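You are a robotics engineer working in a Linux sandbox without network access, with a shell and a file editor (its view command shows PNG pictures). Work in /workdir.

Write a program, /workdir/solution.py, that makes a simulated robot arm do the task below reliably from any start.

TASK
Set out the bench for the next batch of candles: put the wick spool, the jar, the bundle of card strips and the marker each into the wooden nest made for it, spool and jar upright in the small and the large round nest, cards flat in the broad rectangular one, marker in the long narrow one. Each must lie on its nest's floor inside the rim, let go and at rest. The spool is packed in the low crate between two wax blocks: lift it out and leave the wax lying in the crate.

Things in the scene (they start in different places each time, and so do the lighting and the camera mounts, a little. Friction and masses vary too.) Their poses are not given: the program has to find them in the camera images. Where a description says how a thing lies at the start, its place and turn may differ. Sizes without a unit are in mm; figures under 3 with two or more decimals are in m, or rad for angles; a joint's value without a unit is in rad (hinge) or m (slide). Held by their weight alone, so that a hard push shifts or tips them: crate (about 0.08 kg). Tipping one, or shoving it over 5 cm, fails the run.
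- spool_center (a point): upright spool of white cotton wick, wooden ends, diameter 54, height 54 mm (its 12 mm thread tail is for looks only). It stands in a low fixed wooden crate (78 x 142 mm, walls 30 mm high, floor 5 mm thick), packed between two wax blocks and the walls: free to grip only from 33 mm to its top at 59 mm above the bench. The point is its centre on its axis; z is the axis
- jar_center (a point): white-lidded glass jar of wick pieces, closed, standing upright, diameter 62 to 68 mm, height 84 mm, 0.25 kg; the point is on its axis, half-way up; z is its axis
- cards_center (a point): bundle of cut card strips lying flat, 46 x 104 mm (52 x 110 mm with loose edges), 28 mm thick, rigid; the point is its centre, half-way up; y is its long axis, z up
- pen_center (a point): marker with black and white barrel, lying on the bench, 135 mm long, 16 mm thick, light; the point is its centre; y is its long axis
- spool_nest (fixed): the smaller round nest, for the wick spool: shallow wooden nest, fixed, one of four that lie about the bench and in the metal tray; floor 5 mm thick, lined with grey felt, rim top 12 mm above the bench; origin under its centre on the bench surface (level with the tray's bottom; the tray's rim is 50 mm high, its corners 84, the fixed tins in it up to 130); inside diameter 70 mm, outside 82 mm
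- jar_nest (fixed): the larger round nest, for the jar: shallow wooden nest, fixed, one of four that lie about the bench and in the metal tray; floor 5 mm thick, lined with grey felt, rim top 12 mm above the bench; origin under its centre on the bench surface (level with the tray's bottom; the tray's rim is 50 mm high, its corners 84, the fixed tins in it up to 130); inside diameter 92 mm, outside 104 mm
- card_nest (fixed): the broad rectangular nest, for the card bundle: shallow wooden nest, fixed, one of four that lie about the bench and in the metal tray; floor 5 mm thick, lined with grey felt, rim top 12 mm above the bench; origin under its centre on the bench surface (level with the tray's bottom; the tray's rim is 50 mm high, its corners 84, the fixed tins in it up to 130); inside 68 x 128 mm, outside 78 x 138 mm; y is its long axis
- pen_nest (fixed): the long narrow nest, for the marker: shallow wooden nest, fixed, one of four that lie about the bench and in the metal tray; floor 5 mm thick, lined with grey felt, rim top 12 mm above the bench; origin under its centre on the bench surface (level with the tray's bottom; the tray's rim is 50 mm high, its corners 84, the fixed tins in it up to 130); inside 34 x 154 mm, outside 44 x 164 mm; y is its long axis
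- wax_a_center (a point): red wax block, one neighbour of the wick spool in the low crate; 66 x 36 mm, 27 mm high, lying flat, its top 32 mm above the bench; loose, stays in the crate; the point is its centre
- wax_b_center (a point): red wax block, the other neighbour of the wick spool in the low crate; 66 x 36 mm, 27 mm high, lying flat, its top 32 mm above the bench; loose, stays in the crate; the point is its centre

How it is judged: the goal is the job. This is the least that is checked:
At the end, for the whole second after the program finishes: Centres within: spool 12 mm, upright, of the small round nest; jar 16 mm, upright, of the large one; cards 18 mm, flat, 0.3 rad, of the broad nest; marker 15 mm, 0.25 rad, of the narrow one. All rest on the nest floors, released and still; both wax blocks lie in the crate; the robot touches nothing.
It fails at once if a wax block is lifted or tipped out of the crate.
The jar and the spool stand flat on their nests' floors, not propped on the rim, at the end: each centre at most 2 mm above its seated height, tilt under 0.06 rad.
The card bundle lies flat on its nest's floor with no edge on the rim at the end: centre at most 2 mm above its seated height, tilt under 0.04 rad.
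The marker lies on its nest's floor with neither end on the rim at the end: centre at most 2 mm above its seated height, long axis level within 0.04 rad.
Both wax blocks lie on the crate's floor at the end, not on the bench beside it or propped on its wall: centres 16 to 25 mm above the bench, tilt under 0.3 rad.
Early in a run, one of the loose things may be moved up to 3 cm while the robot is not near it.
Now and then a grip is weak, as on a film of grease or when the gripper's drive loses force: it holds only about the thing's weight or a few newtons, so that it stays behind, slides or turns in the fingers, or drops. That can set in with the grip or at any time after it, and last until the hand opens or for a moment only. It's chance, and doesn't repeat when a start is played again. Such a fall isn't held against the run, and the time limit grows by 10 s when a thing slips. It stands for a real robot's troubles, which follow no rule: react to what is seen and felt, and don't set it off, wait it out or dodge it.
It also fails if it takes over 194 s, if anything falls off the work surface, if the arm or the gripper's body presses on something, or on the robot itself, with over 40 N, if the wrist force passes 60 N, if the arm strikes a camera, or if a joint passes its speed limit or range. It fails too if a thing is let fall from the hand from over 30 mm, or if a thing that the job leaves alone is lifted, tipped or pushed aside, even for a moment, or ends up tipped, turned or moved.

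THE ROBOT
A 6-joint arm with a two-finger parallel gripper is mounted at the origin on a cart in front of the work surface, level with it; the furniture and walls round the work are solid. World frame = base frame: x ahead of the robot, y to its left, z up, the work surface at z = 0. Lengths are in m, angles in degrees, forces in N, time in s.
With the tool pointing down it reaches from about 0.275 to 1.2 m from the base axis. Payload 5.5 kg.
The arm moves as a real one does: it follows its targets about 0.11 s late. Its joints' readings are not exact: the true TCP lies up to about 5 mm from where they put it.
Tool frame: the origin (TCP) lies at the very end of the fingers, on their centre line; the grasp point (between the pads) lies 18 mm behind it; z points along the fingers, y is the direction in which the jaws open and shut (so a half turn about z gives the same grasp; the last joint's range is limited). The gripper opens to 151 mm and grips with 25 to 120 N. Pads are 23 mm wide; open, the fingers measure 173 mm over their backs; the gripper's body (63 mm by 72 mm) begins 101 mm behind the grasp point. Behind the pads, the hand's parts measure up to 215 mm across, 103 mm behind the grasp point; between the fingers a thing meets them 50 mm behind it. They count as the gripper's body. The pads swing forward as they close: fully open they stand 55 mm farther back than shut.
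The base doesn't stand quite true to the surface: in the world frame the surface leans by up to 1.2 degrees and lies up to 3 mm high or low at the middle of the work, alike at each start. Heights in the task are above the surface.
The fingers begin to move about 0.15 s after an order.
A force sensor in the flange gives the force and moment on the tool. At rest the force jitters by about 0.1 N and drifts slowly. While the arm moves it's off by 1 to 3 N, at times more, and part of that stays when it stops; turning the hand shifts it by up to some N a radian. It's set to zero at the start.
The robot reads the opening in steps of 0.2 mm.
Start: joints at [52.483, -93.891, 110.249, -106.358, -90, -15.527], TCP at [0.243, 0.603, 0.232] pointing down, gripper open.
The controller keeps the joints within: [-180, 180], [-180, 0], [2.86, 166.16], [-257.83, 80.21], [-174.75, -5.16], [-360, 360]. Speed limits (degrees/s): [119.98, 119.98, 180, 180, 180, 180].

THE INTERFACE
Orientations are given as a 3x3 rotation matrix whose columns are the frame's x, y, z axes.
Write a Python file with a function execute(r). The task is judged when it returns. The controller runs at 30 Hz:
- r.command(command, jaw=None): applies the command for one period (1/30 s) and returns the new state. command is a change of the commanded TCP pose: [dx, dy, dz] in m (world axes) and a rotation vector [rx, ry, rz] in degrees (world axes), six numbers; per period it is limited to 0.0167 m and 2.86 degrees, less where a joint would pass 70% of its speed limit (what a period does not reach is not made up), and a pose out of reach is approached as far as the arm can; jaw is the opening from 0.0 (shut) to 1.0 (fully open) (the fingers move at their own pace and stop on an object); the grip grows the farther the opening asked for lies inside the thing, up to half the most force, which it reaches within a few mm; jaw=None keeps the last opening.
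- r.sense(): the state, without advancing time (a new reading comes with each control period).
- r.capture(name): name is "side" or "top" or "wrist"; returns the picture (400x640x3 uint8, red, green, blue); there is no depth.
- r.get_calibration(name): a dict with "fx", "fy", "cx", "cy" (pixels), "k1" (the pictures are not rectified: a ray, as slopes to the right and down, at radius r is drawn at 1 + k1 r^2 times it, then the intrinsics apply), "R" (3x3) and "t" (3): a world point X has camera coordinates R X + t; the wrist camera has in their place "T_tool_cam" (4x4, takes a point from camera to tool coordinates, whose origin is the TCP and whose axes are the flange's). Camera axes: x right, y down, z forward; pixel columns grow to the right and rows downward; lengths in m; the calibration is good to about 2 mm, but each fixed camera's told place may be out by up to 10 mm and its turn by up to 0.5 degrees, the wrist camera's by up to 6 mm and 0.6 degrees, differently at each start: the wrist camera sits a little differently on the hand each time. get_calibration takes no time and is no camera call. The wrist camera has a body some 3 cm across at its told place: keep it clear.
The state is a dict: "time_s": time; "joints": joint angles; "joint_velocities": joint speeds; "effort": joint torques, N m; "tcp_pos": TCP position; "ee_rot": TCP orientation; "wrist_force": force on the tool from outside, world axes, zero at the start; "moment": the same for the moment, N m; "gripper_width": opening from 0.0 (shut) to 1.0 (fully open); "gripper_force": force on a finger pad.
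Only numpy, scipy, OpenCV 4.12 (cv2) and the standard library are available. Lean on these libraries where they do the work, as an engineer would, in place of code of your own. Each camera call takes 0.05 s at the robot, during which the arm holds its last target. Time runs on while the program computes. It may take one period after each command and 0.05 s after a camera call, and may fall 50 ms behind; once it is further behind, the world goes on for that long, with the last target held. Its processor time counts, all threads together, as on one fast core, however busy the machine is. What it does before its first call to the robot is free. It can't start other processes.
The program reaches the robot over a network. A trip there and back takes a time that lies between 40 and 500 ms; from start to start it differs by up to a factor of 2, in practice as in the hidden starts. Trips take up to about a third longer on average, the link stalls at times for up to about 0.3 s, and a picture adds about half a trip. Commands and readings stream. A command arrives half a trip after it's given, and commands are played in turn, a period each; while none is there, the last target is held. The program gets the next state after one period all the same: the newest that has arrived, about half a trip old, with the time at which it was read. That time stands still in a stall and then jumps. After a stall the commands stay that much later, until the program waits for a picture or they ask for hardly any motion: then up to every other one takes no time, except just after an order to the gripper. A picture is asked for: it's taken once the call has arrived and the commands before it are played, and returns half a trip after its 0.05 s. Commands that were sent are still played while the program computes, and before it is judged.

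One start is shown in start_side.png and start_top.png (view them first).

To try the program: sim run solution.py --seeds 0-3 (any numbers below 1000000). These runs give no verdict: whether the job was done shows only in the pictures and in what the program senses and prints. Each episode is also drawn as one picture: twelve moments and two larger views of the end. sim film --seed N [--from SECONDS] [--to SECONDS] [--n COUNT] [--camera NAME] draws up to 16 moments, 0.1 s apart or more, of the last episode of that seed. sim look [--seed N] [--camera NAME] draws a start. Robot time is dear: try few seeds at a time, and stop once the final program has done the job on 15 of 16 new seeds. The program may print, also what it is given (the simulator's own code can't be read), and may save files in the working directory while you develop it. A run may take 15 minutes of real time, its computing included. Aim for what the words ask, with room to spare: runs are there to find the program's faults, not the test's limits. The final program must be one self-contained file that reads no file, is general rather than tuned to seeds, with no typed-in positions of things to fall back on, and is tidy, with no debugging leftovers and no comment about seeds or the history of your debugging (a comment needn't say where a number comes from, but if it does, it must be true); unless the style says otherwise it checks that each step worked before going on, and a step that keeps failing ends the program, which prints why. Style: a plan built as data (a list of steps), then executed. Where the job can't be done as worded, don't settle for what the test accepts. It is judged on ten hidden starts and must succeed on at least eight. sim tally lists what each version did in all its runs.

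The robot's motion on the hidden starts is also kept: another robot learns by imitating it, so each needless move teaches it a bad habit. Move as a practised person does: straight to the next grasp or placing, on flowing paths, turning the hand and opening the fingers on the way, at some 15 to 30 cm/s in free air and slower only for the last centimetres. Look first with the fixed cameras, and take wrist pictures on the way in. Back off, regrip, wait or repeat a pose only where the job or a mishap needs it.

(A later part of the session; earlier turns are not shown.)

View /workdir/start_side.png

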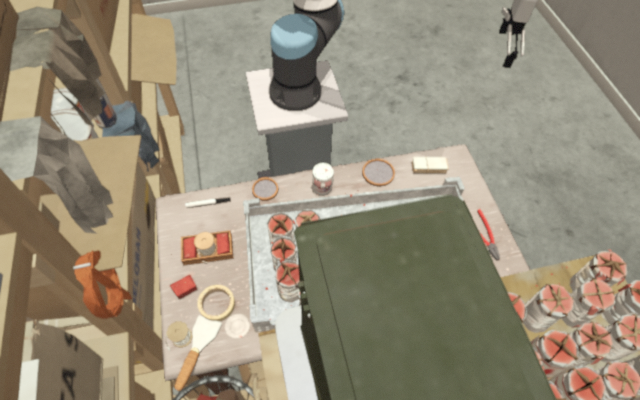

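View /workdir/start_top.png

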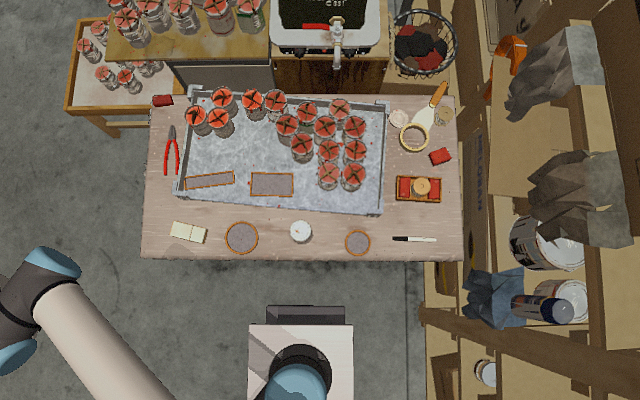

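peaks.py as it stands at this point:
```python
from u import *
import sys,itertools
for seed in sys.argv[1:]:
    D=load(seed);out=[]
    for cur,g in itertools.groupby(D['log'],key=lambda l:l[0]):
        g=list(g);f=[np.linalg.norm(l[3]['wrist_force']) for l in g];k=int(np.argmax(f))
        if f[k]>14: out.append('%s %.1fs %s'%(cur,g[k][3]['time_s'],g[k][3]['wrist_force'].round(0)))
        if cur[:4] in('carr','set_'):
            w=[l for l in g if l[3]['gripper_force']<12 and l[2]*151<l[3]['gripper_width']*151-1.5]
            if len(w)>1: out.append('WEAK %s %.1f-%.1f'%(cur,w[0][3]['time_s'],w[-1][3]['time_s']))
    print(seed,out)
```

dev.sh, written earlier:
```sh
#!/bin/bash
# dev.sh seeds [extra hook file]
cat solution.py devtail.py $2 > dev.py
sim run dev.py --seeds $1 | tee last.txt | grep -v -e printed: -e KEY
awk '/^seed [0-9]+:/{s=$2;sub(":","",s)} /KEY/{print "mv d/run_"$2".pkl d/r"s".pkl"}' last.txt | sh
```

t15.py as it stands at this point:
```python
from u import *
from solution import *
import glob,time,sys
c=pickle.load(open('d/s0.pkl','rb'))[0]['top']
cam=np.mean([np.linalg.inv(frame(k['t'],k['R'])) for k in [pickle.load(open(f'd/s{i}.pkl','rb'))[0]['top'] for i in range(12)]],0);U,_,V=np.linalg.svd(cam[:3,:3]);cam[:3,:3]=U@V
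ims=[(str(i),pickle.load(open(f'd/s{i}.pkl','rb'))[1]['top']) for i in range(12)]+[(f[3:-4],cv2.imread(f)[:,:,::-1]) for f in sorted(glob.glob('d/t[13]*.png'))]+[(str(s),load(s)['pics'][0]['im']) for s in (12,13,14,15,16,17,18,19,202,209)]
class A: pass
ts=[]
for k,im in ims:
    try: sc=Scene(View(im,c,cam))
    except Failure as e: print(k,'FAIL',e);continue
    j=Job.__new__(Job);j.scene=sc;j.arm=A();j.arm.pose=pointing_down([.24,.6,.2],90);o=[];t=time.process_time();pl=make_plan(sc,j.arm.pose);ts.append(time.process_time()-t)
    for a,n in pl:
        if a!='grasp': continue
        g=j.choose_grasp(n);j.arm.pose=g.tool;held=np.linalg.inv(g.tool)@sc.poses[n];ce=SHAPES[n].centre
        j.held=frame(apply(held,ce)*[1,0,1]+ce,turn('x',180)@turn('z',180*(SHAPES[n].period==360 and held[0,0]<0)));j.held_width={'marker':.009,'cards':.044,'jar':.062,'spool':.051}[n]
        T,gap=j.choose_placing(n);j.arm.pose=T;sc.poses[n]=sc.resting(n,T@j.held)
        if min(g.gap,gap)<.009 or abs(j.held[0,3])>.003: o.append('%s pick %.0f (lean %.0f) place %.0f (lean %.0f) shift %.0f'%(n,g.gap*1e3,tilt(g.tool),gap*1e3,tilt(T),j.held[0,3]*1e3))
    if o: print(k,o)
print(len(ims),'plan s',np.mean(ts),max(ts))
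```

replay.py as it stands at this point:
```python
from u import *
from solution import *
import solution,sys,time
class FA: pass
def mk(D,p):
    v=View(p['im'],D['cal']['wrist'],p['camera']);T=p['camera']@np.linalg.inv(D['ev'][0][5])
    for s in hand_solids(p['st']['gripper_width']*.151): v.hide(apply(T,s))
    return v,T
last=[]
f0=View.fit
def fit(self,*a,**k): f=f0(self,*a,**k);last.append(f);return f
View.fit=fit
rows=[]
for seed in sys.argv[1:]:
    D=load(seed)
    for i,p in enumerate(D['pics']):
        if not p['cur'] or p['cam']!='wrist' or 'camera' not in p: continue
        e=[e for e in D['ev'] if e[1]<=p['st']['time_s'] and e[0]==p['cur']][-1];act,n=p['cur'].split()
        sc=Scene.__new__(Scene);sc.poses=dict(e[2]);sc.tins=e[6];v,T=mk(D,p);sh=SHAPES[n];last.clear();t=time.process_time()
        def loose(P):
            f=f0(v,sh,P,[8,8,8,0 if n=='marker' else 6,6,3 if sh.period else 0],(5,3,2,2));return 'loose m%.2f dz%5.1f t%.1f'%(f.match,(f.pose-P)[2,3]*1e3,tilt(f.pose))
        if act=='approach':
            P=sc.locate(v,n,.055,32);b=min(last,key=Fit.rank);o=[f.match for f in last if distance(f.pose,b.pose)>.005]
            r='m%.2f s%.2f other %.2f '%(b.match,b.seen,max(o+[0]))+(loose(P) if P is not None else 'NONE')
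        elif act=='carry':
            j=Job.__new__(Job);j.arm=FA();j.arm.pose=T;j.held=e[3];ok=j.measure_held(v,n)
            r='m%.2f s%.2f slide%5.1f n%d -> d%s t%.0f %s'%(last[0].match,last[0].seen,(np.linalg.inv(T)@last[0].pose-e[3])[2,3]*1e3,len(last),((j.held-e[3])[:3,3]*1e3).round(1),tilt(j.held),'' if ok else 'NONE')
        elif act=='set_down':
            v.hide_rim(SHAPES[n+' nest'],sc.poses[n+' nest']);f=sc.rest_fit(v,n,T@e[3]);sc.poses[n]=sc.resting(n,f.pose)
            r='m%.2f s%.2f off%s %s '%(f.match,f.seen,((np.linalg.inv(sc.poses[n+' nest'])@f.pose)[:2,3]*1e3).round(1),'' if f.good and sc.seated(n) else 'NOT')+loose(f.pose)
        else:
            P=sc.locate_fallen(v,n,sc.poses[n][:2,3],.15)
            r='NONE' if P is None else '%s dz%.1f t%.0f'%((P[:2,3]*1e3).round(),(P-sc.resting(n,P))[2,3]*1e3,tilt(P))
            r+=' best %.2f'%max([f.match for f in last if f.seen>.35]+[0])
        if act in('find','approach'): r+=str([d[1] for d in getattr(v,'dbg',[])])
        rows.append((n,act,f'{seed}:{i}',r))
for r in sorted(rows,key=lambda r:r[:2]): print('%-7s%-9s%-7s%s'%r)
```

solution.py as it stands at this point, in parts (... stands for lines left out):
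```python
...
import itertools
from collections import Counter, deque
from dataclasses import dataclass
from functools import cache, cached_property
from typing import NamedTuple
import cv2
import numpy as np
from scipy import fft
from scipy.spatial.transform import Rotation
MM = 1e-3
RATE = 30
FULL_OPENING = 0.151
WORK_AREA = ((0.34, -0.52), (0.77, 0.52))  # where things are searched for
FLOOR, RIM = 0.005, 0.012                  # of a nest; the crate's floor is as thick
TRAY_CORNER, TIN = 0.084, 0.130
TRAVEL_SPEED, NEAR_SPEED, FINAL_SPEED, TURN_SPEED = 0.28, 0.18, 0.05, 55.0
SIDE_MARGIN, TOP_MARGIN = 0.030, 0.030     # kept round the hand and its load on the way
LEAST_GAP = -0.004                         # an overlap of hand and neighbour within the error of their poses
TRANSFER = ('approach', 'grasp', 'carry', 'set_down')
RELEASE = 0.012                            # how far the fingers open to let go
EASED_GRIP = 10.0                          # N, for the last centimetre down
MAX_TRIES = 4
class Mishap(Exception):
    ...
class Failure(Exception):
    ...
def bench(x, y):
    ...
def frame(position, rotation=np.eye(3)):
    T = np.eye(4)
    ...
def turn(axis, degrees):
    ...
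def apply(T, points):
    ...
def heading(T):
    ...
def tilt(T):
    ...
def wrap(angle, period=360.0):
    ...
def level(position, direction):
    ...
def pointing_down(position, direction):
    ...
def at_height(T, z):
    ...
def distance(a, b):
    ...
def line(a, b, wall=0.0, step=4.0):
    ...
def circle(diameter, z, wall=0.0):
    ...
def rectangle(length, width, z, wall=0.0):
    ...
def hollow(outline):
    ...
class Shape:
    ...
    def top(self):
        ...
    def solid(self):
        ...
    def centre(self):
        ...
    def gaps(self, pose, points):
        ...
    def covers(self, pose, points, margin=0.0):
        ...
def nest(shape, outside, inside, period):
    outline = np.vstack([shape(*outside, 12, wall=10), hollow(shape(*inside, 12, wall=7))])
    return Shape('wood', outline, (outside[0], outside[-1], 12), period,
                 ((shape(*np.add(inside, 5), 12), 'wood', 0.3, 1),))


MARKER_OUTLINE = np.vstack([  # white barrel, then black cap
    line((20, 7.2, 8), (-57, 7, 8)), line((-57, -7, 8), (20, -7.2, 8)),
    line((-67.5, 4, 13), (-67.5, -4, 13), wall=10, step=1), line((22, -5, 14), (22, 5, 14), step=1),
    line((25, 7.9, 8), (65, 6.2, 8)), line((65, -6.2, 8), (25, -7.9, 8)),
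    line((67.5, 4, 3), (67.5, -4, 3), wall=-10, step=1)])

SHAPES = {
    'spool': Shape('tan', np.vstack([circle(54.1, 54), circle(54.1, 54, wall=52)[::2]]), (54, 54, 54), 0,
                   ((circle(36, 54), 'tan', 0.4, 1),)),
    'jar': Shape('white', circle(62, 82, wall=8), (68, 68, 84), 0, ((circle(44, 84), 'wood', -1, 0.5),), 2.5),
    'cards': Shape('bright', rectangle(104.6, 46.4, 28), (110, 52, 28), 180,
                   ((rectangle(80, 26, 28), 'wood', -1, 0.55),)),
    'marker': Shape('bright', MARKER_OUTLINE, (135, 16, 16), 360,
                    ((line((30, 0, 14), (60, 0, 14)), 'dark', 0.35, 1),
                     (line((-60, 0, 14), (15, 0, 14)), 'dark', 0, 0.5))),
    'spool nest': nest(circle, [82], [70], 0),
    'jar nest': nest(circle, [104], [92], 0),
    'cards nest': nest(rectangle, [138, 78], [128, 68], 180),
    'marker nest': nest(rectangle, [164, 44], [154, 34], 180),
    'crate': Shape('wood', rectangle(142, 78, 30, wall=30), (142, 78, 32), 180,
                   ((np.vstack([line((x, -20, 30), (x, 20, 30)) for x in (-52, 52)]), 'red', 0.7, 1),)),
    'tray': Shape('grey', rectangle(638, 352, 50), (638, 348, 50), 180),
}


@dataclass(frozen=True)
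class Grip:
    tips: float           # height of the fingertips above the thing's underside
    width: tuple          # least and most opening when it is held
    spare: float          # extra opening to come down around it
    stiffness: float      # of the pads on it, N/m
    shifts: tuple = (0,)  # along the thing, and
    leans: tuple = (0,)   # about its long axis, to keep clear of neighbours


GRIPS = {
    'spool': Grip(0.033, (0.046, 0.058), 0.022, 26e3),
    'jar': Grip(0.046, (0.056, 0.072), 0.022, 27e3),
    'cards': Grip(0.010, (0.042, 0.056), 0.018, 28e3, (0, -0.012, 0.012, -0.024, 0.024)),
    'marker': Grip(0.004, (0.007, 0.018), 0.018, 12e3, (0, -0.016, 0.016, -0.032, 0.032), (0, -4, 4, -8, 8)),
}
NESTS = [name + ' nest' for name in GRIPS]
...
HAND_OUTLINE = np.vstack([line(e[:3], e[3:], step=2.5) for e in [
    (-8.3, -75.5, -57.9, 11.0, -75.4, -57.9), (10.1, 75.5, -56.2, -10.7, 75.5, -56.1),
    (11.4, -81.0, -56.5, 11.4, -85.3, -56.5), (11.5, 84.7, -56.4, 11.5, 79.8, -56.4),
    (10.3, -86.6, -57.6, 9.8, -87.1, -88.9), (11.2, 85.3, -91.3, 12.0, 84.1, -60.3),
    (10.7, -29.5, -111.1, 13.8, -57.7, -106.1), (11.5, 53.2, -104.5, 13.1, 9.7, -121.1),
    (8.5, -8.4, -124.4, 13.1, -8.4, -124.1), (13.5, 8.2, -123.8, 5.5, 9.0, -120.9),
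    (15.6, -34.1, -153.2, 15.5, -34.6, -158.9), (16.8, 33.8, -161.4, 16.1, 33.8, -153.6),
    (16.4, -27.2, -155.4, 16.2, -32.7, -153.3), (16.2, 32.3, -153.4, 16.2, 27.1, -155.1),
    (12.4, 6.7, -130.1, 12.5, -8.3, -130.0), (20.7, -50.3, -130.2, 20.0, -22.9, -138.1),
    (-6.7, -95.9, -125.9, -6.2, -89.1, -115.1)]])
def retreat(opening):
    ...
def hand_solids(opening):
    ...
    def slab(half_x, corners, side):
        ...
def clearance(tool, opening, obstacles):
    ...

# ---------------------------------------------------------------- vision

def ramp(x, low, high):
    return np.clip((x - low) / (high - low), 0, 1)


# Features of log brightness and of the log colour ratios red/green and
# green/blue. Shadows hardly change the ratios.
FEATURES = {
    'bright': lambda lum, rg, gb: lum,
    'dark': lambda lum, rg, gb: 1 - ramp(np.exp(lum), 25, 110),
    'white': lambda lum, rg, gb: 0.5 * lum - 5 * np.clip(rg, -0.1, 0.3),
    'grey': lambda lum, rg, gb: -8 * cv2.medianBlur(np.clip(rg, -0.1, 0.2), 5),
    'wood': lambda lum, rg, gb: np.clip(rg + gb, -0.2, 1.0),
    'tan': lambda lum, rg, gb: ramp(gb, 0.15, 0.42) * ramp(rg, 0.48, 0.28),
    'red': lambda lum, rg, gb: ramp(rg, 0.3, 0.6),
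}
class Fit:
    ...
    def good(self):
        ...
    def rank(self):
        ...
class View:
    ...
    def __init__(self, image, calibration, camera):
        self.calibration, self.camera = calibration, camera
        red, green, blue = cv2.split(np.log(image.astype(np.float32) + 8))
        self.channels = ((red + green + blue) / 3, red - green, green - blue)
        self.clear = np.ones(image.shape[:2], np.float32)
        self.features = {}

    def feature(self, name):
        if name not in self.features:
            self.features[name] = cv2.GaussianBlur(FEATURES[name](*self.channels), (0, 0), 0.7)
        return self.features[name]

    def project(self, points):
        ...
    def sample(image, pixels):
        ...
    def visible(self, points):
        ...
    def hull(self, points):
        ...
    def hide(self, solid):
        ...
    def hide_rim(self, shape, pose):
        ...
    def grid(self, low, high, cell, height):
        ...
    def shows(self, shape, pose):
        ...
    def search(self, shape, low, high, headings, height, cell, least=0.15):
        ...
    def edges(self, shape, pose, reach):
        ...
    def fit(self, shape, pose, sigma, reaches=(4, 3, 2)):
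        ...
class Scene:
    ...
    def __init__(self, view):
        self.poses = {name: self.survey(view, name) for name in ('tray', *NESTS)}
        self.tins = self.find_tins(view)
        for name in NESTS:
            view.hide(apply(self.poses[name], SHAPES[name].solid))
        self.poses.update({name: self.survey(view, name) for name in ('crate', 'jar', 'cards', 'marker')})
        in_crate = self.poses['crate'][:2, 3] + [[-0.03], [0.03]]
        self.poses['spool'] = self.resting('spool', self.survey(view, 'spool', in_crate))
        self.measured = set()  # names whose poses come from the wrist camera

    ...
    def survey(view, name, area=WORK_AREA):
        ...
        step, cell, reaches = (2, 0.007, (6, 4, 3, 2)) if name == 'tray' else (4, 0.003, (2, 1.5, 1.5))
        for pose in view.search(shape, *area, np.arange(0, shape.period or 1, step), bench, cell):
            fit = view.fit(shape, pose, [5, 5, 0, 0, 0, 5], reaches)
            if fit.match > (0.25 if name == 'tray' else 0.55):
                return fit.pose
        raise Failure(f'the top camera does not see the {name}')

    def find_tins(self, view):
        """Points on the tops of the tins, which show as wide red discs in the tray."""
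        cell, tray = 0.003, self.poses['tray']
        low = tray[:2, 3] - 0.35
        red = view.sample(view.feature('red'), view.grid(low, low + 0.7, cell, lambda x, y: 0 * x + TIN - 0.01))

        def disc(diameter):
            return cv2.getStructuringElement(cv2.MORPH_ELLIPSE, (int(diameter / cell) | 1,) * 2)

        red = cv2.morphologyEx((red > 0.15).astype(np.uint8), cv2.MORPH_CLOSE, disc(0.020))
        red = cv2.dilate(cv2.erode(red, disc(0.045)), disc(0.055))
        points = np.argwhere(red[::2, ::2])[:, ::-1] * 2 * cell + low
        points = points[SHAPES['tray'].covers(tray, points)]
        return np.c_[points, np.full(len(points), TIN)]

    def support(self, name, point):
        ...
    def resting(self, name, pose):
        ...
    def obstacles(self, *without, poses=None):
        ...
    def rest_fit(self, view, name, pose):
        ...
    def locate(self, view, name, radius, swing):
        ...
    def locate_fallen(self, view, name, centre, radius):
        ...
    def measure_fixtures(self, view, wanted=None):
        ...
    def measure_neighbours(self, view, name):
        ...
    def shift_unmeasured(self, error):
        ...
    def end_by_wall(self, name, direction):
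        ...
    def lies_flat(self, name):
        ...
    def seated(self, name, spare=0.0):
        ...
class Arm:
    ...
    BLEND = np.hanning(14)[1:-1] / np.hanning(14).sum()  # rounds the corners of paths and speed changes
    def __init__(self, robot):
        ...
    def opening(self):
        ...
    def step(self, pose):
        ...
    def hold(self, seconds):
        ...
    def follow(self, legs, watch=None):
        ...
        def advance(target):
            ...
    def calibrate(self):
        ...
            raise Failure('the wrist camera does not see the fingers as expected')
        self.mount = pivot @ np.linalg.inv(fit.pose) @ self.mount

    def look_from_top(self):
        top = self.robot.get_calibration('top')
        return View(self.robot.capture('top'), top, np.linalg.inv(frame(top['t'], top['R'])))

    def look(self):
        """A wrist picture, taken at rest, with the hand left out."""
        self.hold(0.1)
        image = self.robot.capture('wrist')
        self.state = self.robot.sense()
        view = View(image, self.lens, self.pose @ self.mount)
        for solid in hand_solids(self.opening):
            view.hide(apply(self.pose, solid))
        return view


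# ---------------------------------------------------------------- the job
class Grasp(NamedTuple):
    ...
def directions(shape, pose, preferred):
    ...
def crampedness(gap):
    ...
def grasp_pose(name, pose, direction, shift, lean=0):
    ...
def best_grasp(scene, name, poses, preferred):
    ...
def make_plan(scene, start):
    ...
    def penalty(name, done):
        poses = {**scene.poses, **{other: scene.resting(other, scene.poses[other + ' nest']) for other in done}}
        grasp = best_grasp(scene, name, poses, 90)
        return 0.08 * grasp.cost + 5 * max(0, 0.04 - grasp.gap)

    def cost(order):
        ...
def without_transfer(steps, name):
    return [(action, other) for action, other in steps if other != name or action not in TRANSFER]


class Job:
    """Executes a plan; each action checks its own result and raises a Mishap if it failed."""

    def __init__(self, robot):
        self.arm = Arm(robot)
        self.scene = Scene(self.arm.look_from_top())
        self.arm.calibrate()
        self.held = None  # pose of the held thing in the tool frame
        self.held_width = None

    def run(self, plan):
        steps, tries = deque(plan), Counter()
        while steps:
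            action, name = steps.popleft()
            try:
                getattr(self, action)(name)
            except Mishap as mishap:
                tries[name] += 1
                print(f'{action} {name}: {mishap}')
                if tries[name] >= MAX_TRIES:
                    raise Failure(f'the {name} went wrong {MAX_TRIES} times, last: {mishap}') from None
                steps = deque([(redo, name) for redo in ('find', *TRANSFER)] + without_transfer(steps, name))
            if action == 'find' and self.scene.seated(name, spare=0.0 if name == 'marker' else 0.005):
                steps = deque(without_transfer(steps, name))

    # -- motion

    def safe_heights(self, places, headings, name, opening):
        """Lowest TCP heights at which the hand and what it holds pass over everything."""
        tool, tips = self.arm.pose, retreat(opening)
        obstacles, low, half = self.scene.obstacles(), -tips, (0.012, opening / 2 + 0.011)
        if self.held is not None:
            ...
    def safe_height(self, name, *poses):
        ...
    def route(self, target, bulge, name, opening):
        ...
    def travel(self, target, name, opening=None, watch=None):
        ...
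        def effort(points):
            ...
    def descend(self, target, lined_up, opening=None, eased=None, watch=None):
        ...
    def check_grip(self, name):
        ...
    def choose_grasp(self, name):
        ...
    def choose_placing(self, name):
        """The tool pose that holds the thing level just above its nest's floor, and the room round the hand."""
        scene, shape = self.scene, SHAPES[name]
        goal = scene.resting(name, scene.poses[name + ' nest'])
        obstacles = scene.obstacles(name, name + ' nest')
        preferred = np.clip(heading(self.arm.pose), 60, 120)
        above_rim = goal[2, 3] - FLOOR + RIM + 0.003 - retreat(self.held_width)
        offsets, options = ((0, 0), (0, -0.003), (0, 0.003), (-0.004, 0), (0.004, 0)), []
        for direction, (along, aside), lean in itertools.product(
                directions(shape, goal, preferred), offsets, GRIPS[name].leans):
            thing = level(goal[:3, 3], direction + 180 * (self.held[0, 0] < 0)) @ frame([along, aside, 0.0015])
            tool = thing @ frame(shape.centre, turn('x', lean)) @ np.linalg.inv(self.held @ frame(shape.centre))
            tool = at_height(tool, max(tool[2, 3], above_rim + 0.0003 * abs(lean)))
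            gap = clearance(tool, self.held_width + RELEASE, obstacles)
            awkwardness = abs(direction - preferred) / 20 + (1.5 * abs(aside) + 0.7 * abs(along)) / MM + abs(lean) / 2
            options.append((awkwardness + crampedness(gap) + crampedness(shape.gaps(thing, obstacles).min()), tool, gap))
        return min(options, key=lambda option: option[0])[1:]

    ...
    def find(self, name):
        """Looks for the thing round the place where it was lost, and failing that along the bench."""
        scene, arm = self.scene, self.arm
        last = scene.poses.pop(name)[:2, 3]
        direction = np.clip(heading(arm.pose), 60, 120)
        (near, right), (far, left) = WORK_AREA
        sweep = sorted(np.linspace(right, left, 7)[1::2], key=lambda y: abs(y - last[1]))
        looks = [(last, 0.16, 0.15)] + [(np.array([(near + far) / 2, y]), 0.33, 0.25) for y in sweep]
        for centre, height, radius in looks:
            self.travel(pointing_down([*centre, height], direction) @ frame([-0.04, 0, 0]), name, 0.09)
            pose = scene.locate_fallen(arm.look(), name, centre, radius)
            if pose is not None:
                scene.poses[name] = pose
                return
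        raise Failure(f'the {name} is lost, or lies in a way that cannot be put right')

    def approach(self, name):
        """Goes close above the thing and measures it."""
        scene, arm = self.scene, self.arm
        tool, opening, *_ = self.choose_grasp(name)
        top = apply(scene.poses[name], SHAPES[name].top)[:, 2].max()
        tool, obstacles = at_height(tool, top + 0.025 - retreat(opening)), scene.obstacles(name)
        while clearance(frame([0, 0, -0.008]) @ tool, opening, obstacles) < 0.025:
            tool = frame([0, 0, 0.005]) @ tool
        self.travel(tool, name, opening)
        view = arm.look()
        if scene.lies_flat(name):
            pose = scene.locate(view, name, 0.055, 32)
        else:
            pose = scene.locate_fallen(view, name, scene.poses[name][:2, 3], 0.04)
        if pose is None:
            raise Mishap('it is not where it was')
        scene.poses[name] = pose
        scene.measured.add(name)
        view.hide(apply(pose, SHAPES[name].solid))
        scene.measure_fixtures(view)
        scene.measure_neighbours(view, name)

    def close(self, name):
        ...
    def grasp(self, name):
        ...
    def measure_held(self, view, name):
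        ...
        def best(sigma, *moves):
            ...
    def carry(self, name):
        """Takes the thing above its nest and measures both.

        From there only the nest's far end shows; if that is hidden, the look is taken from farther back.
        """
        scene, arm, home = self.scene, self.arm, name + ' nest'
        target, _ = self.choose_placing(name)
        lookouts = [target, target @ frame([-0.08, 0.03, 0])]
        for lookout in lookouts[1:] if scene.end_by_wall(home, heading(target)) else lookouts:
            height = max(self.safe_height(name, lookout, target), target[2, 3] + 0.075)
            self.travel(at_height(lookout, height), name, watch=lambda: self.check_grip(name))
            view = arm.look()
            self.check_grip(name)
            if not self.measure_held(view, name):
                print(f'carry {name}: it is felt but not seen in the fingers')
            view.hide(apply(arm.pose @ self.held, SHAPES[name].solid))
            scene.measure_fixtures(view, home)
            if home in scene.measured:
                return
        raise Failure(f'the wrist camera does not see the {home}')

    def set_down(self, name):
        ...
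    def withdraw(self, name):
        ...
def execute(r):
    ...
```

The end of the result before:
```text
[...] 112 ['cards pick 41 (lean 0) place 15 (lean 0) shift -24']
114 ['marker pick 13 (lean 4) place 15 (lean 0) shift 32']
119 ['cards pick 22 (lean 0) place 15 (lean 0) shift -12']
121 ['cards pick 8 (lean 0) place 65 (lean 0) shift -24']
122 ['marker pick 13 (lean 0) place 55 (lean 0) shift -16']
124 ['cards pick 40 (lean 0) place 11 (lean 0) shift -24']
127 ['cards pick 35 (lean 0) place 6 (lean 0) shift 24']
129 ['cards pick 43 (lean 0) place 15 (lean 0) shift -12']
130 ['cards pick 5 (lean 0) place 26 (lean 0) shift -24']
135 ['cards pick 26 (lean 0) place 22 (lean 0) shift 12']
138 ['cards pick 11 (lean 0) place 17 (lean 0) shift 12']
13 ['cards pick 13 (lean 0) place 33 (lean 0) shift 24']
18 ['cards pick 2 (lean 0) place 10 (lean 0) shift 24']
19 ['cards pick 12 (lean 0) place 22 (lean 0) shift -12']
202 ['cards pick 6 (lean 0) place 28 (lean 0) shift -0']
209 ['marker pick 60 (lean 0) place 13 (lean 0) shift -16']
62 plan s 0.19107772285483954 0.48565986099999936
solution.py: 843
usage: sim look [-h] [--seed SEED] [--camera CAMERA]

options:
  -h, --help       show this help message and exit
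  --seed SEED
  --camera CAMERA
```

```bash
cd /workdir && for s in $(seq 300 399); do p=$(sim look --seed $s --camera top | grep -o '/workdir[^ ]*png'); cp $p d/t$s.png; done; python3 - <<'E'
s=open('t15.py').read()
s=s.replace("T,gap=j.choose_placing(n);","cul=min([(clearance(g.tool,g.opening,apply(P,SHAPES[m].top)),m) for m,P in sc.poses.items() if m not in(n,'tray')]+[(clearance(g.tool,g.opening,sc.obstacles(*sc.poses)),'tray')])[1];T,gap=j.choose_placing(n);tg=SHAPES[n].gaps(T@j.held,sc.obstacles(n,n+' nest')).min();")
s=s.replace("<.009 or abs(j.held[0,3])>.003: o.append('%s pick","<.008 or tg<.004: o.append(cul+' tg%.0f '%(tg*1e3)+'%s pick")
open('t15.py','w').write(s)
E
python3 t15.py
```

```text
7 ['tray tg51 cards pick 6 (lean 0) place 16 (lean 0) shift 0']
121 ['tray tg68 cards pick 8 (lean 0) place 65 (lean 0) shift -24']
127 ['tray tg39 cards pick 35 (lean 0) place 6 (lean 0) shift 24']
130 ['tray tg31 cards pick 5 (lean 0) place 26 (lean 0) shift -24']
300 ['tray tg35 cards pick 3 (lean 0) place 32 (lean 0) shift -0']
312 ['tray tg52 cards pick 5 (lean 0) place 41 (lean 0) shift -0']
317 ['tray tg31 cards pick 7 (lean 0) place 23 (lean 0) shift 0']
343 ['tray tg66 marker pick 7 (lean 8) place 36 (lean 0) shift -0']
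348 ['tray tg-10 cards pick 17 (lean 0) place -21 (lean 0) shift 24', 'tray tg-27 jar pick 65 (lean 0) place 1000 (lean 0) shift 0']
364 ['tray tg44 cards pick 25 (lean 0) place 8 (lean 0) shift -0']
371 ['tray tg41 cards pick 7 (lean 0) place 14 (lean 0) shift -24']
377 ['tray tg40 cards pick 1 (lean 0) place 38 (lean 0) shift -24']
378 ['tray tg49 cards pick -8 (lean 0) place 34 (lean 0) shift -0']
379 ['tray tg23 cards pick 5 (lean 0) place 14 (lean 0) shift -12']
390 ['tray tg41 cards pick 12 (lean 0) place 5 (lean 0) shift 0']
393 FAIL the top camera does not see the spool
18 ['tray tg41 cards pick 2 (lean 0) place 10 (lean 0) shift 24']
202 ['tray tg31 cards pick 6 (lean 0) place 28 (lean 0) shift -0']
162 plan s 0.1945092779068324 0.5619636300000082
```

```bash
cd /workdir && cat > t16.py <<'E'
exec(open('t15.py').read().split('class A')[0])
I=dict(ims);o=[];import sys
f0=View.fit;names={id(v):k for k,v in SHAPES.items()};rec=[]
def fit(self,sh,*a,**k): f=f0(self,sh,*a,**k);rec.append((names[id(sh)],f));return f
View.fit=fit
for k in sys.argv[1:]:
    v=View(I[k],c,cam);rec.clear();sc=Scene.__new__(Scene)
    try: sc.__init__(v)
    except Failure as e: print(e)
    print(k,[(n,round(f.match,2)) for n,f in rec])
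    im=cv2.resize(I[k][:,:,::-1],None,fx=2.7,fy=2.7,interpolation=cv2.INTER_CUBIC)
    for q in v.project(sc.obstacles()): cv2.circle(im,tuple(((q+.5)*2.7-.5).round().astype(int).tolist()),0,(0,255,0),-1)
    im=im[290:790,350:1290].copy();cv2.putText(im,k,(3,24),0,.8,(0,255,255));o.append(im)
cv2.imwrite('m.png',np.vstack([np.hstack(o[i:i+2]) for i in range(0,len(o),2)]))
E
python3 t16.py 348 393 378 377 300 18
```

View /workdir/m.png

```text
348 [('tray', np.float64(0.36)), ('spool nest', np.float64(1.0)), ('jar nest', np.float64(1.0)), ('cards nest', np.float64(1.0)), ('marker nest', np.float64(0.9)), ('crate', np.float64(1.0)), ('jar', np.float64(1.0)), ('cards', np.float64(0.99)), ('marker', np.float64(0.92)), ('spool', np.float64(0.94))]
the top camera does not see the spool
393 [('tray', np.float64(0.53)), ('spool nest', np.float64(1.0)), ('jar nest', np.float64(1.0)), ('cards nest', np.float64(1.0)), ('marker nest', np.float64(1.0)), ('crate', np.float64(1.0)), ('jar', np.float64(1.0)), ('cards', np.float64(0.99)), ('marker', np.float64(0.96)), ('spool', np.float64(0.4)), ('spool', np.float64(0.41)), ('spool', np.float64(0.42)), ('spool', np.float64(0.53)), ('spool', np.float64(0.52)), ('spool', np.float64(0.34)), ('spool', np.float64(0.41)), ('spool', np.float64(0.42))]
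378 [('tray', np.float64(0.56)), ('spool nest', np.float64(1.0)), ('jar nest', np.float64(1.0)), ('cards nest', np.float64(1.0)), ('marker nest', np.float64(1.0)), ('crate', np.float64(1.0)), ('jar', np.float64(1.0)), ('cards', np.float64(1.0)), ('marker', np.float64(0.86)), ('spool', np.float64(0.71))]
377 [('tray', np.float64(0.45)), ('spool nest', np.float64(1.0)), ('jar nest', np.float64(1.0)), ('cards nest', np.float64(1.0)), ('marker nest', np.float64(1.0)), ('crate', np.float64(1.0)), ('jar', np.float64(1.0)), ('cards', np.float64(1.0)), ('marker', np.float64(0.83)), ('spool', np.float64(0.93))]
300 [('tray', np.float64(0.46)), ('spool nest', np.float64(1.0)), ('jar nest', np.float64(1.0)), ('cards nest', np.float64(0.99)), ('marker nest', np.float64(0.99)), ('crate', np.float64(0.95)), ('jar', np.float64(1.0)), ('cards', np.float64(1.0)), ('marker', np.float64(0.9)), ('spool', np.float64(0.92))]
18 [('tray', np.float64(0.5)), ('spool nest', np.float64(1.0)), ('jar nest', np.float64(0.91)), ('cards nest', np.float64(0.98)), ('marker nest', np.float64(1.0)), ('crate', np.float64(0.83)), ('jar', np.float64(1.0)), ('cards', np.float64(1.0)), ('marker', np.float64(0.79)), ('spool', np.float64(0.94))]
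```

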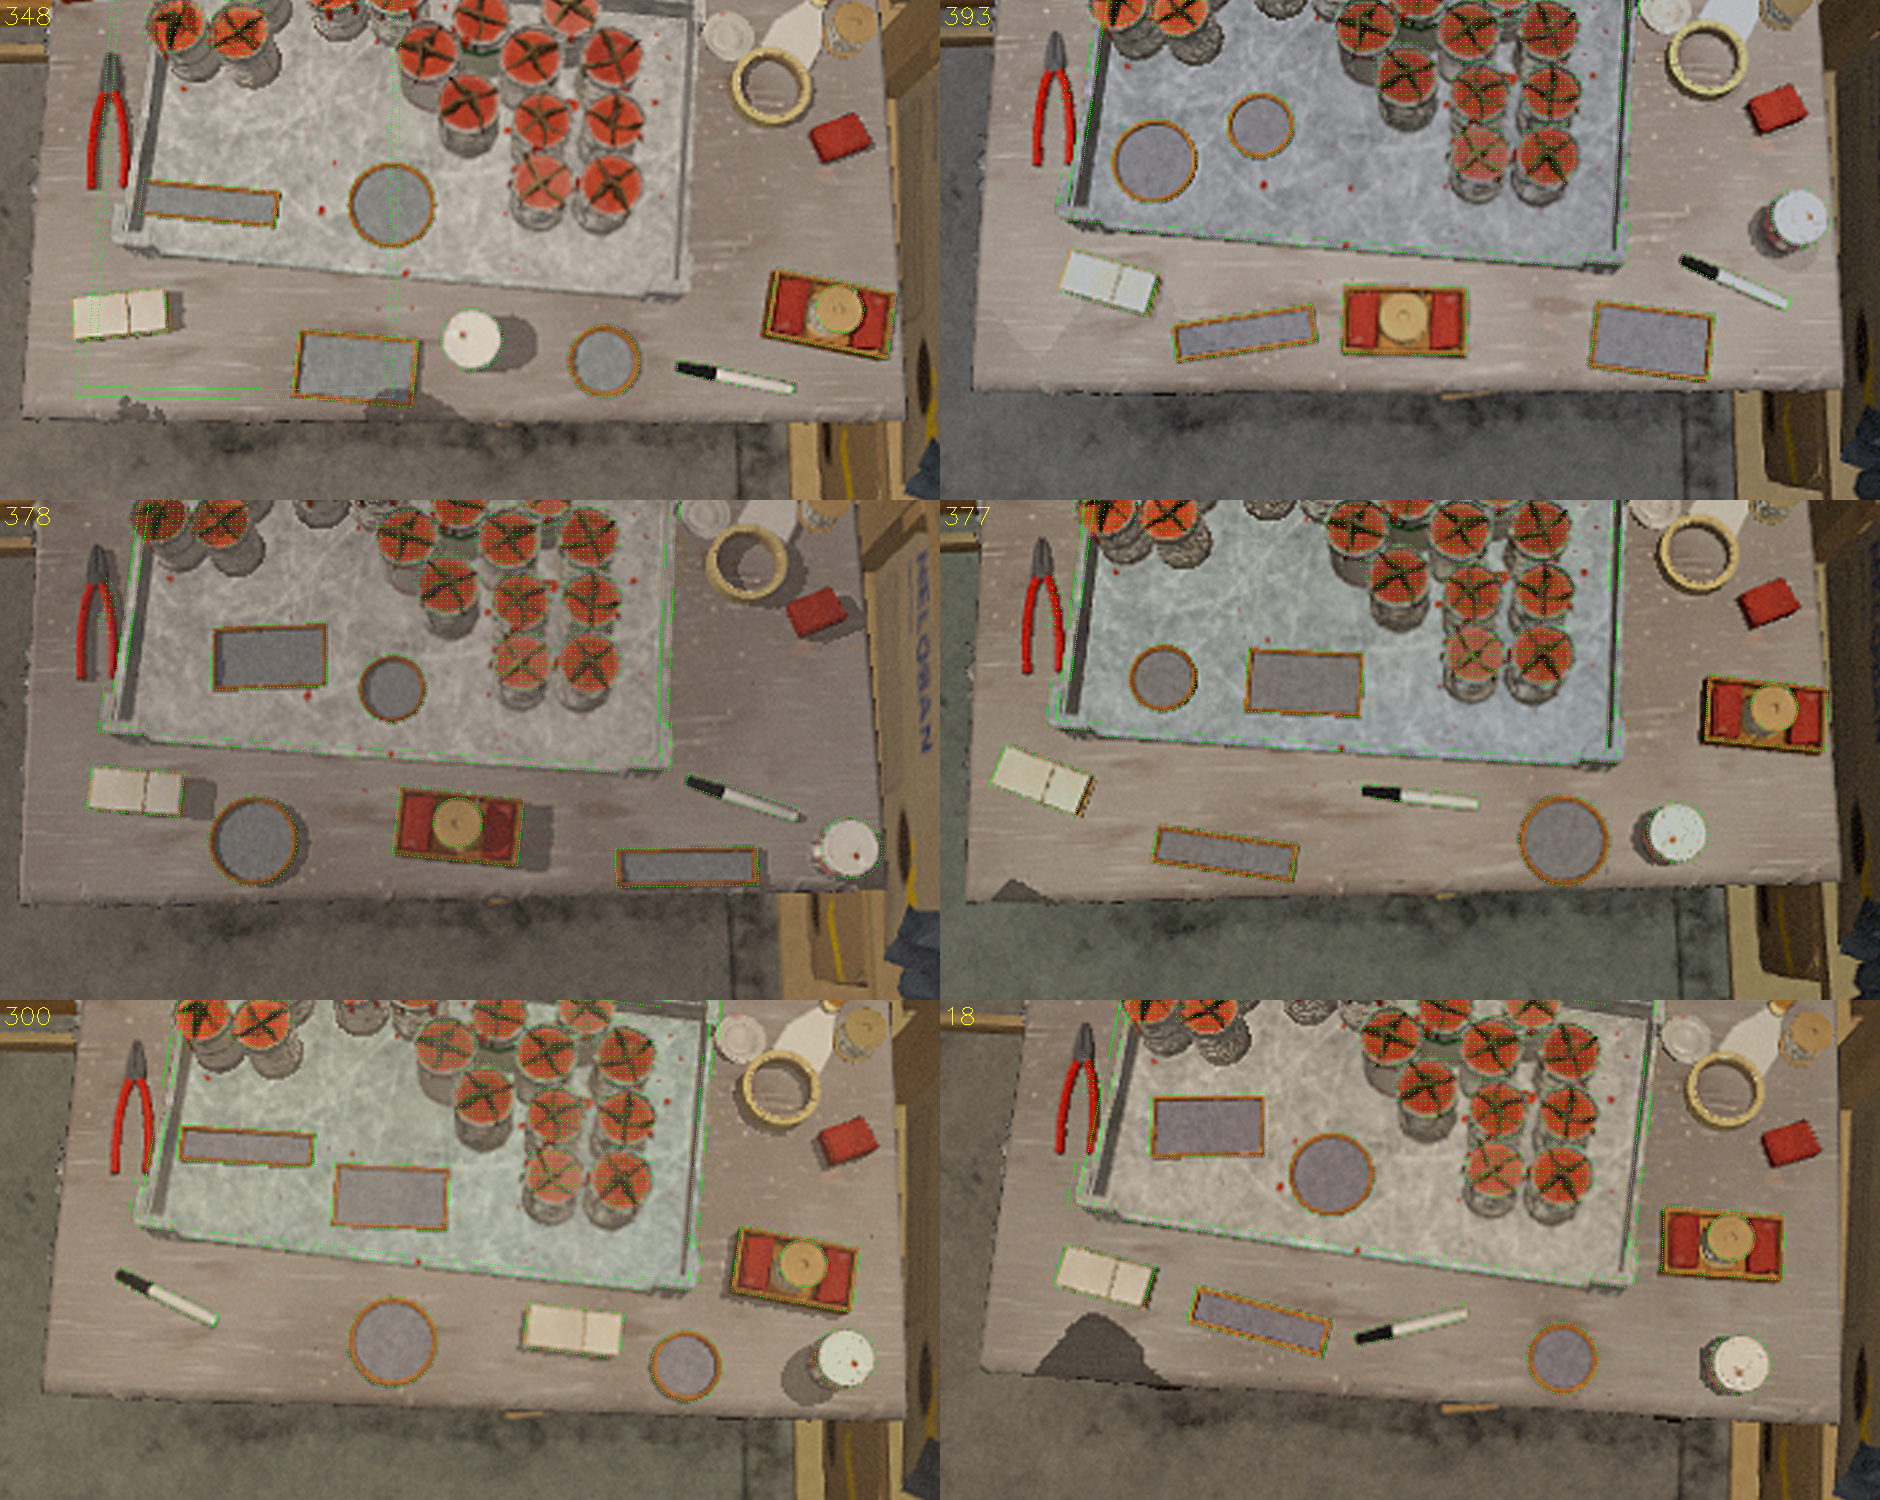

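```bash
cd /workdir && cat > t17.py <<'E'
exec(open('t15.py').read().split('class A')[0])
def felt(v,P,ns):
    pts=np.vstack([apply(P[n],SHAPES[n].top*[.5,.5,FLOOR/RIM]) for n in ns]);pts=pts[v.visible(pts)]
    return [float(np.median(v.sample(ch,v.project(pts)))) for ch in v.channels]
R=[]
for k,im in ims:
    v=View(im,c,cam);P={n:Scene.survey(v,n) for n in (*NESTS,'crate')}
    try: s=(np.linalg.inv(P['crate'])@Scene.survey(v,'spool',P['crate'][:2,3]+[[-.03],[.03]]))[:2,3]*1e3
    except Failure: s=[0,0]
    R.append(felt(v,P,NESTS)+list(s))
    if k in('348','393'): print(k,np.round(R[-1],3))
R=np.array(R);print(np.percentile(R,[0,5,50,95,100],axis=0).round(3))
for seed in (7,8,9,10,11,12,13,14,17,19,202,209,0):
    D=load(seed);cc=D['cal']['top'];v=View(D['pics'][0]['im'],cc,np.linalg.inv(frame(cc['t'],cc['R'])));t=felt(v,D['ev'][0][2],NESTS);w=[]
    for p in D['pics']:
        if p['cur'].startswith('carry'):
            n=p['cur'].split()[1]+' nest';vv=View(p['im'],D['cal']['wrist'],p['camera']);P=D['ev'][-1][2][n];d=90+wrap(heading(P)-90,180) if SHAPES[n].period else 90
            q=apply(level(P[:3,3],d),np.array([[SHAPES[n].size[0]/2e3-.012+a,b,.005] for a in(-.002,0,.002) for b in(-.004,0,.004)]));w.append([np.median(vv.sample(ch,vv.project(q))) for ch in vv.channels])
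    print(seed,np.round(t,3),np.median(w,0).round(3))
E
python3 t17.py
```

```text
348 [ 4.939  0.007  0.039 -1.906 -1.899]
393 [ 4.932  0.012 -0.034  0.     0.   ]
[[ 4.56  -0.01  -0.041 -4.353 -2.738]
 [ 4.721  0.005 -0.013 -2.775 -2.116]
 [ 4.889  0.039  0.03  -0.24  -1.048]
 [ 5.022  0.081  0.085  2.232  0.007]
 [ 5.12   0.094  0.108  3.763  0.504]]
7 [4.882 0.017 0.017] [4.667 0.028 0.052]
8 [5.08  0.051 0.049] [4.991 0.076 0.085]
9 [5.006 0.02  0.06 ] [5.038 0.032 0.095]
10 [4.887 0.066 0.012] [4.474 0.065 0.06 ]
11 [4.875 0.022 0.038] [4.983 0.038 0.069]
12 [4.933 0.031 0.025] [4.646 0.032 0.041]
13 [ 4.915  0.039 -0.013] [4.771 0.044 0.014]
14 [4.905 0.081 0.011] [4.488 0.088 0.064]
17 [4.774 0.06  0.085] [5.001 0.06  0.118]
19 [4.936 0.039 0.032] [4.616 0.039 0.059]
202 [4.747 0.034 0.045] [4.541 0.051 0.067]
209 [4.745 0.059 0.02 ] [4.542 0.067 0.051]
0 [4.802 0.034 0.03 ] [4.802 0.029 0.048]
```

```bash
cd /workdir && cp d/r209.pkl d/old/; python3 replay.py 7 8 9 10 11 12 13 14 17 19 202 0 > before.txt; python3 - <<'E'
exec(open('ed.py').read())
rep("    def feature(self, name):",'''    def remove_tint(self, tint):
        lum, rg, gb = self.channels
        self.channels, self.features = (lum, rg - tint[0], gb - tint[1]), {}

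    def feature(self, name):''')
between("        self.poses = {name: self.survey(view, name) for name in ('tray'","    def find_tins",'''        self.poses = {name: self.survey(view, name) for name in NESTS}
        felt = np.vstack([apply(self.poses[name], SHAPES[name].top * [0.5, 0.5, FLOOR / RIM]) for name in NESTS])
        ratios = [np.median(view.sample(channel, view.project(felt))) for channel in view.channels[1:]]
        self.tint = np.subtract(ratios, FELT).tolist()  # of the light
        view.remove_tint(self.tint)
        self.poses['tray'] = self.survey(view, 'tray')
        self.tins = self.find_tins(view)
        for name in NESTS:
            view.hide(apply(self.poses[name], SHAPES[name].solid))
        self.poses.update({name: self.survey(view, name) for name in ('crate', 'jar', 'cards', 'marker')})
        self.poses['spool'] = self.resting('spool', self.poses['crate'])  # it is packed in the crate's middle
        self.measured = set()  # names whose poses come from the wrist camera

    @staticmethod
    def survey(view, name):
        shape = SHAPES[name]
        if name == 'tray':  # it lies along the bench, and much of its rim is hidden or faint
            headings, cell, reaches, least = np.arange(60, 121, 2), 0.007, (6, 4, 3, 2), 0.25
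        else:
            headings, cell, reaches, least = np.arange(0, shape.period or 1, 4), 0.003, (2, 1.5, 1.5), 0.55
        for pose in view.search(shape, *WORK_AREA, headings, bench, cell):
            fit = view.fit(shape, pose, [5, 5, 0, 0, 0, 5], reaches)
            if fit.match > least:
                return fit.pose
        raise Failure(f'the top camera does not see the {name}')

''')
rep("# Features of log brightness","FELT = (0.039, 0.030)  # log colour ratios of the nests' felt in average light\n\n# Features of log brightness")
rep("(0, -0.012, 0.012, -0.024, 0.024)","(0, -0.012, 0.012, -0.024, 0.024, -0.034, 0.034)")
s=s.replace("view = arm.look()","view = self.look()").replace("locate_fallen(arm.look(),","locate_fallen(self.look(),")
rep("    # -- motion\n",'''    def look(self):
        view = self.arm.look()
        view.remove_tint(self.scene.tint)
        return view

    # -- motion
''')
rep("""            options.append((awkwardness + crampedness(gap) + crampedness(shape.gaps(thing, obstacles).min()), tool, gap))
""","""            cost = awkwardness + crampedness(gap) + crampedness(shape.gaps(thing, obstacles).min())
            options.append((cost, tool, gap))
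""")
save()
t=open('replay.py').read()
t=t.replace("    return v,T","    v.remove_tint(D['tint']);return v,T").replace("    D=load(seed)\n","    D=load(seed);cc=D['cal']['top'];D['tint']=Scene(View(D['pics'][0]['im'],cc,np.linalg.inv(frame(cc['t'],cc['R'])))).tint\n")
open('replay.py','w').write(t)
t=open('t15.py').read()
t=t.replace("    j=Job.__new__","    P=sc.poses['tray']\n    if abs(heading(P)-86)>4 or abs(P[0,3]-.68)>.035 or abs(P[1,3]-.06)>.05: print(k,'TRAY',P[:2,3],heading(P))\n    j=Job.__new__")
open('t15.py','w').write(t)
E
python3 replay.py 7 8 9 10 11 12 13 14 17 19 202 0 > after.txt; for f in before after; do echo $f; grep -c -e NONE -e NOT $f.txt; awk '$4~/^m/{k=$1" "$2;m=substr($4,2);s[k]+=m;n[k]++;if(!(k in lo)||m<lo[k])lo[k]=m}END{for(k in s)printf "%s %.2f/%.2f; ",k,s[k]/n[k],lo[k];print ""}' $f.txt; done; python3 t15.py; awk 'length>120{print FILENAME": "FNR}' solution.py
```

```text
before
0
jar carry 0.92/0.62; jar approach 0.97/0.84; spool set_down 0.97/0.96; spool approach 0.93/0.85; marker carry 0.98/0.93; jar set_down 0.93/0.85; cards carry 0.93/0.77; marker approach 0.99/0.93; cards approach 0.97/0.89; spool carry 0.97/0.93; marker set_down 0.98/0.87; cards set_down 0.95/0.81; 
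after
0
jar carry 0.92/0.59; jar approach 0.97/0.84; spool set_down 0.97/0.96; spool approach 0.93/0.85; marker carry 0.98/0.93; jar set_down 0.93/0.84; cards carry 0.93/0.77; marker approach 0.99/0.93; cards approach 0.97/0.89; spool carry 0.97/0.93; marker set_down 0.98/0.87; cards set_down 0.95/0.81; 
7 ['tray tg51 cards pick 6 (lean 0) place 16 (lean 0) shift 0']
8 TRAY [0.664  0.0774] 90.0771976710939
9 TRAY [0.6868 0.0277] 79.51411517214295
100 TRAY [0.6628 0.0907] 90.4921369327134
107 TRAY [0.6751 0.0381] 80.28568706715285
112 TRAY [0.6675 0.0313] 81.51491984417417
121 TRAY [0.6579 0.0985] 92.42109947307523
124 TRAY [0.6638 0.0261] 78.36433157927401
127 ['tray tg36 cards pick 35 (lean 0) place 7 (lean 0) shift 34']
300 ['tray tg35 cards pick 3 (lean 0) place 32 (lean 0) shift -0']
310 TRAY [0.6453 0.0804] 91.08093481191497
312 ['tray tg52 cards pick 5 (lean 0) place 41 (lean 0) shift -0']
317 ['tray tg31 cards pick 7 (lean 0) place 23 (lean 0) shift 0']
322 TRAY [0.6817 0.0316] 79.65245147126501
329 TRAY [0.6584 0.0427] 81.63469274824331
333 TRAY [0.6749 0.0442] 80.97757817716935
343 ['tray tg66 marker pick 7 (lean 8) place 36 (lean 0) shift -0']
348 ['crate tg4 marker pick 24 (lean 0) place 20 (lean 0) shift -0']
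360 TRAY [0.6713 0.023 ] 78.44824822928925
364 ['tray tg44 cards pick 25 (lean 0) place 8 (lean 0) shift -0']
371 ['tray tg41 cards pick 7 (lean 0) place 14 (lean 0) shift -24']
378 ['tray tg49 cards pick -7 (lean 0) place 34 (lean 0) shift 34']
379 TRAY [0.6473 0.0828] 91.21564695606256
379 ['tray tg23 cards pick 5 (lean 0) place 14 (lean 0) shift -12']
386 TRAY [0.682  0.0414] 80.57788086183251
390 ['tray tg41 cards pick 12 (lean 0) place 5 (lean 0) shift 0']
397 TRAY [0.6743 0.036 ] 80.28618833422769
18 TRAY [0.6845 0.0384] 80.87998374444102
18 ['tray tg41 cards pick 7 (lean 0) place 10 (lean 0) shift 34']
202 ['tray tg31 cards pick 6 (lean 0) place 28 (lean 0) shift -0']
209 TRAY [0.656  0.0364] 81.91450444100772
162 plan s 0.21021485220370323 0.5720505849999995
```

```bash
cd /workdir && python3 - <<'E'
exec(open('ed.py').read())
rep("""        return 0.08 * grasp.cost + 5 * max(0, 0.04 - grasp.gap)
""","""        blind = 0 if done else 60  # the top camera's error is known only once a nest has been measured
        return 0.08 * grasp.cost + 5 * max(0, 0.04 - grasp.gap) + blind * max(0, 0.02 - grasp.gap)
""")
save()
E
for s in 209 393 348 300; do ./dev.sh $s | grep -v -e drawn -e '1 run'; done; python3 peaks.py 209 393 348 300; python3 replay.py 209 393 348 300 | cut -c1-75
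```

```text
seed 209: ran (35.13 s, 0.87 s of it while the program computed)
  peaks (forces smoothed over 0.04 s; joint_speed as a share of its limit): {'wrist_N': 19.2, 'joint_speed': 0.34}
    All four things lie in their nests.
    t=33.7
seed 393: ran (40.73 s, 0.62 s of it while the program computed)
  peaks (forces smoothed over 0.04 s; joint_speed as a share of its limit): {'wrist_N': 20.46, 'joint_speed': 0.33}
    All four things lie in their nests.
    t=39.1
seed 348: ran (36.13 s, 0.65 s of it while the program computed)
  peaks (forces smoothed over 0.04 s; joint_speed as a share of its limit): {'wrist_N': 21.09, 'joint_speed': 0.3}
    All four things lie in their nests.
    t=34.6
seed 300: ran (36.13 s, 0.82 s of it while the program computed)
  peaks (forces smoothed over 0.04 s; joint_speed as a share of its limit): {'wrist_N': 19.15, 'joint_speed': 0.35}
    All four things lie in their nests.
    t=34.7
209 ['grasp jar 4.5s [-11.  -7.  44.]', 'grasp cards 12.1s [-1.  1. 16.]', 'WEAK carry spool 20.5-21.5', 'WEAK set_down spool 21.8-22.2', 'grasp marker 26.8s [-5.  5. 24.]']
393 ['grasp jar 15.3s [-6.  6. 31.]', 'grasp marker 33.2s [-5.  8. 28.]', 'carry marker 33.4s [-2.  3. 14.]']
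348 ['grasp jar 12.0s [-2.  0. 30.]', 'grasp spool 20.8s [-4.  6. 26.]', 'grasp marker 27.9s [-1.  8. 32.]', 'carry marker 28.1s [ 1.  3. 15.]']
300 ['grasp jar 13.7s [-3.  4. 35.]', 'grasp cards 21.6s [ 1.  1. 24.]', 'grasp marker 29.2s [-6. -5. 27.]', 'carry marker 29.2s [-2. -2. 14.]']
cards  approach 209:5  m0.98 s0.98 other 0.59 loose m0.98 dz -0.7 t2.0[]
cards  approach 393:8  m0.92 s1.00 other 0.59 loose m0.96 dz -0.6 t7.5[]
cards  approach 348:2  m1.00 s0.67 other 0.59 loose m1.00 dz -1.0 t0.8[]
cards  approach 300:8  m0.95 s0.96 other 0.62 loose m1.00 dz -1.2 t2.8[]
cards  carry    209:6  m0.98 s0.59 slide -0.9 n2 -> d[ 0.5 -0.2  0. ] t0 
cards  carry    393:9  m1.00 s0.77 slide -0.8 n2 -> d[ 0.1 -0.3 -0. ] t0 
cards  carry    348:3  m1.00 s0.27 slide  1.2 n2 -> d[-0.  -0.1  0. ] t0 
cards  carry    300:9  m1.00 s0.58 slide -0.5 n2 -> d[ 0.6 -0.2  0. ] t0 
cards  set_down 209:7  m0.91 s0.62 off[0. 0.]  loose m0.91 dz -0.0 t1.1
cards  set_down 393:10 m0.94 s0.76 off[0.2 0.1]  loose m0.96 dz -1.1 t0.6
cards  set_down 348:4  m1.00 s0.44 off[-0.   0.5]  loose m1.00 dz -0.6 t0.5
cards  set_down 300:10 m0.98 s0.60 off[-0.1  0. ]  loose m0.98 dz -0.5 t0.6
jar    approach 209:2  m0.94 s1.00 other 0.45 loose m0.92 dz  1.7 t2.1[]
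jar    approach 393:5  m1.00 s1.00 other 0.30 loose m0.98 dz  0.1 t3.9[]
jar    approach 348:5  m1.00 s1.00 other 0.36 loose m1.00 dz -1.1 t3.2[]
jar    approach 300:5  m1.00 s0.94 other 0.47 loose m1.00 dz  2.6 t3.9[]
jar    carry    209:3  m0.97 s0.50 slide -2.5 n2 -> d[-0.2 -0.4  0. ] t0 
jar    carry    393:6  m0.90 s0.48 slide -4.4 n2 -> d[ 0.5 -0.4  0. ] t0 
jar    carry    348:6  m0.90 s0.48 slide -3.2 n2 -> d[ 1.5 -0.1  0. ] t0 
jar    carry    300:6  m0.94 s0.52 slide -3.5 n2 -> d[ 0.2 -0.4 -0. ] t0 
jar    set_down 209:4  m0.95 s0.66 off[-0.1  1.3]  loose m0.98 dz  1.9 t0.9
jar    set_down 393:7  m0.98 s0.66 off[-0.1  1. ]  loose m0.98 dz  0.7 t3.0
jar    set_down 348:7  m0.90 s0.64 off[-0.5  1. ]  loose m0.90 dz  0.4 t2.7
jar    set_down 300:7  m0.98 s0.64 off[-0.4  1.4]  loose m0.97 dz  2.9 t0.3
marker approach 209:11 m0.99 s0.82 other 0.81 loose m0.99 dz  0.3 t4.6[]
marker approach 393:11 m0.98 s1.00 other 0.68 loose m0.93 dz  2.7 t1.0[]
marker approach 348:11 m0.99 s0.99 other 0.65 loose m0.99 dz  1.5 t0.2[]
marker approach 300:11 m1.00 s0.99 other 0.63 loose m1.00 dz  3.0 t1.3[]
marker carry    209:12 m1.00 s0.51 slide -2.8 n2 -> d[ 0.7 -0.6 -0. ] t0 
marker carry    393:12 m0.98 s0.58 slide -2.8 n2 -> d[ 0.6 -0.5 -0. ] t0 
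marker carry    348:12 m0.94 s0.57 slide -1.0 n2 -> d[ 0.6 -0.5 -0. ] t0 
marker carry    300:12 m1.00 s0.55 slide -2.9 n2 -> d[ 0.5 -0.8 -0. ] t0 
marker set_down 209:13 m1.00 s0.79 off[-0.2 -0.7]  loose m1.00 dz  2.1 t3.0
marker set_down 393:13 m1.00 s0.70 off[-0.  2.]  loose m1.00 dz  2.4 t1.9
marker set_down 348:13 m1.00 s0.70 off[-4.2  2. ]  loose m1.00 dz  1.5 t1.6
marker set_down 300:13 m0.97 s0.75 off[ 1.  -3.9]  loose m0.97 dz  2.1 t2.8
spool  approach 209:8  m0.95 s1.00 other 0.39 loose m0.95 dz  0.2 t0.1[]
spool  approach 393:2  m0.92 s1.00 other 0.26 loose m0.92 dz  0.0 t0.3[]
spool  approach 348:8  m0.94 s1.00 other 0.23 loose m0.94 dz -0.2 t0.5[]
spool  approach 300:2  m0.88 s1.00 other 0.27 loose m0.89 dz  0.0 t0.3[]
spool  carry    209:9  m0.97 s0.62 slide -0.1 n2 -> d[ 0.4 -0.3 -0. ] t0 
spool  carry    393:3  m0.97 s0.61 slide  1.7 n2 -> d[ 0.7 -0.2 -0. ] t0 
spool  carry    348:9  m0.98 s0.60 slide  0.8 n2 -> d[ 0.7 -0.3  0. ] t0 
spool  carry    300:3  m0.95 s0.59 slide  0.7 n2 -> d[ 0.9 -0.3  0. ] t0 
spool  set_down 209:10 m0.97 s0.77 off[-0.2  0.1]  loose m0.97 dz -0.1 t0.6
spool  set_down 393:4  m0.97 s0.78 off[-0.3 -0.4]  loose m0.97 dz -0.8 t0.5
spool  set_down 348:10 m0.97 s0.77 off[-0.3 -0.2]  loose m0.97 dz -0.3 t0.6
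spool  set_down 300:4  m0.99 s0.78 off[-0.2 -0.3]  loose m0.99 dz -0.1 t0.7
```

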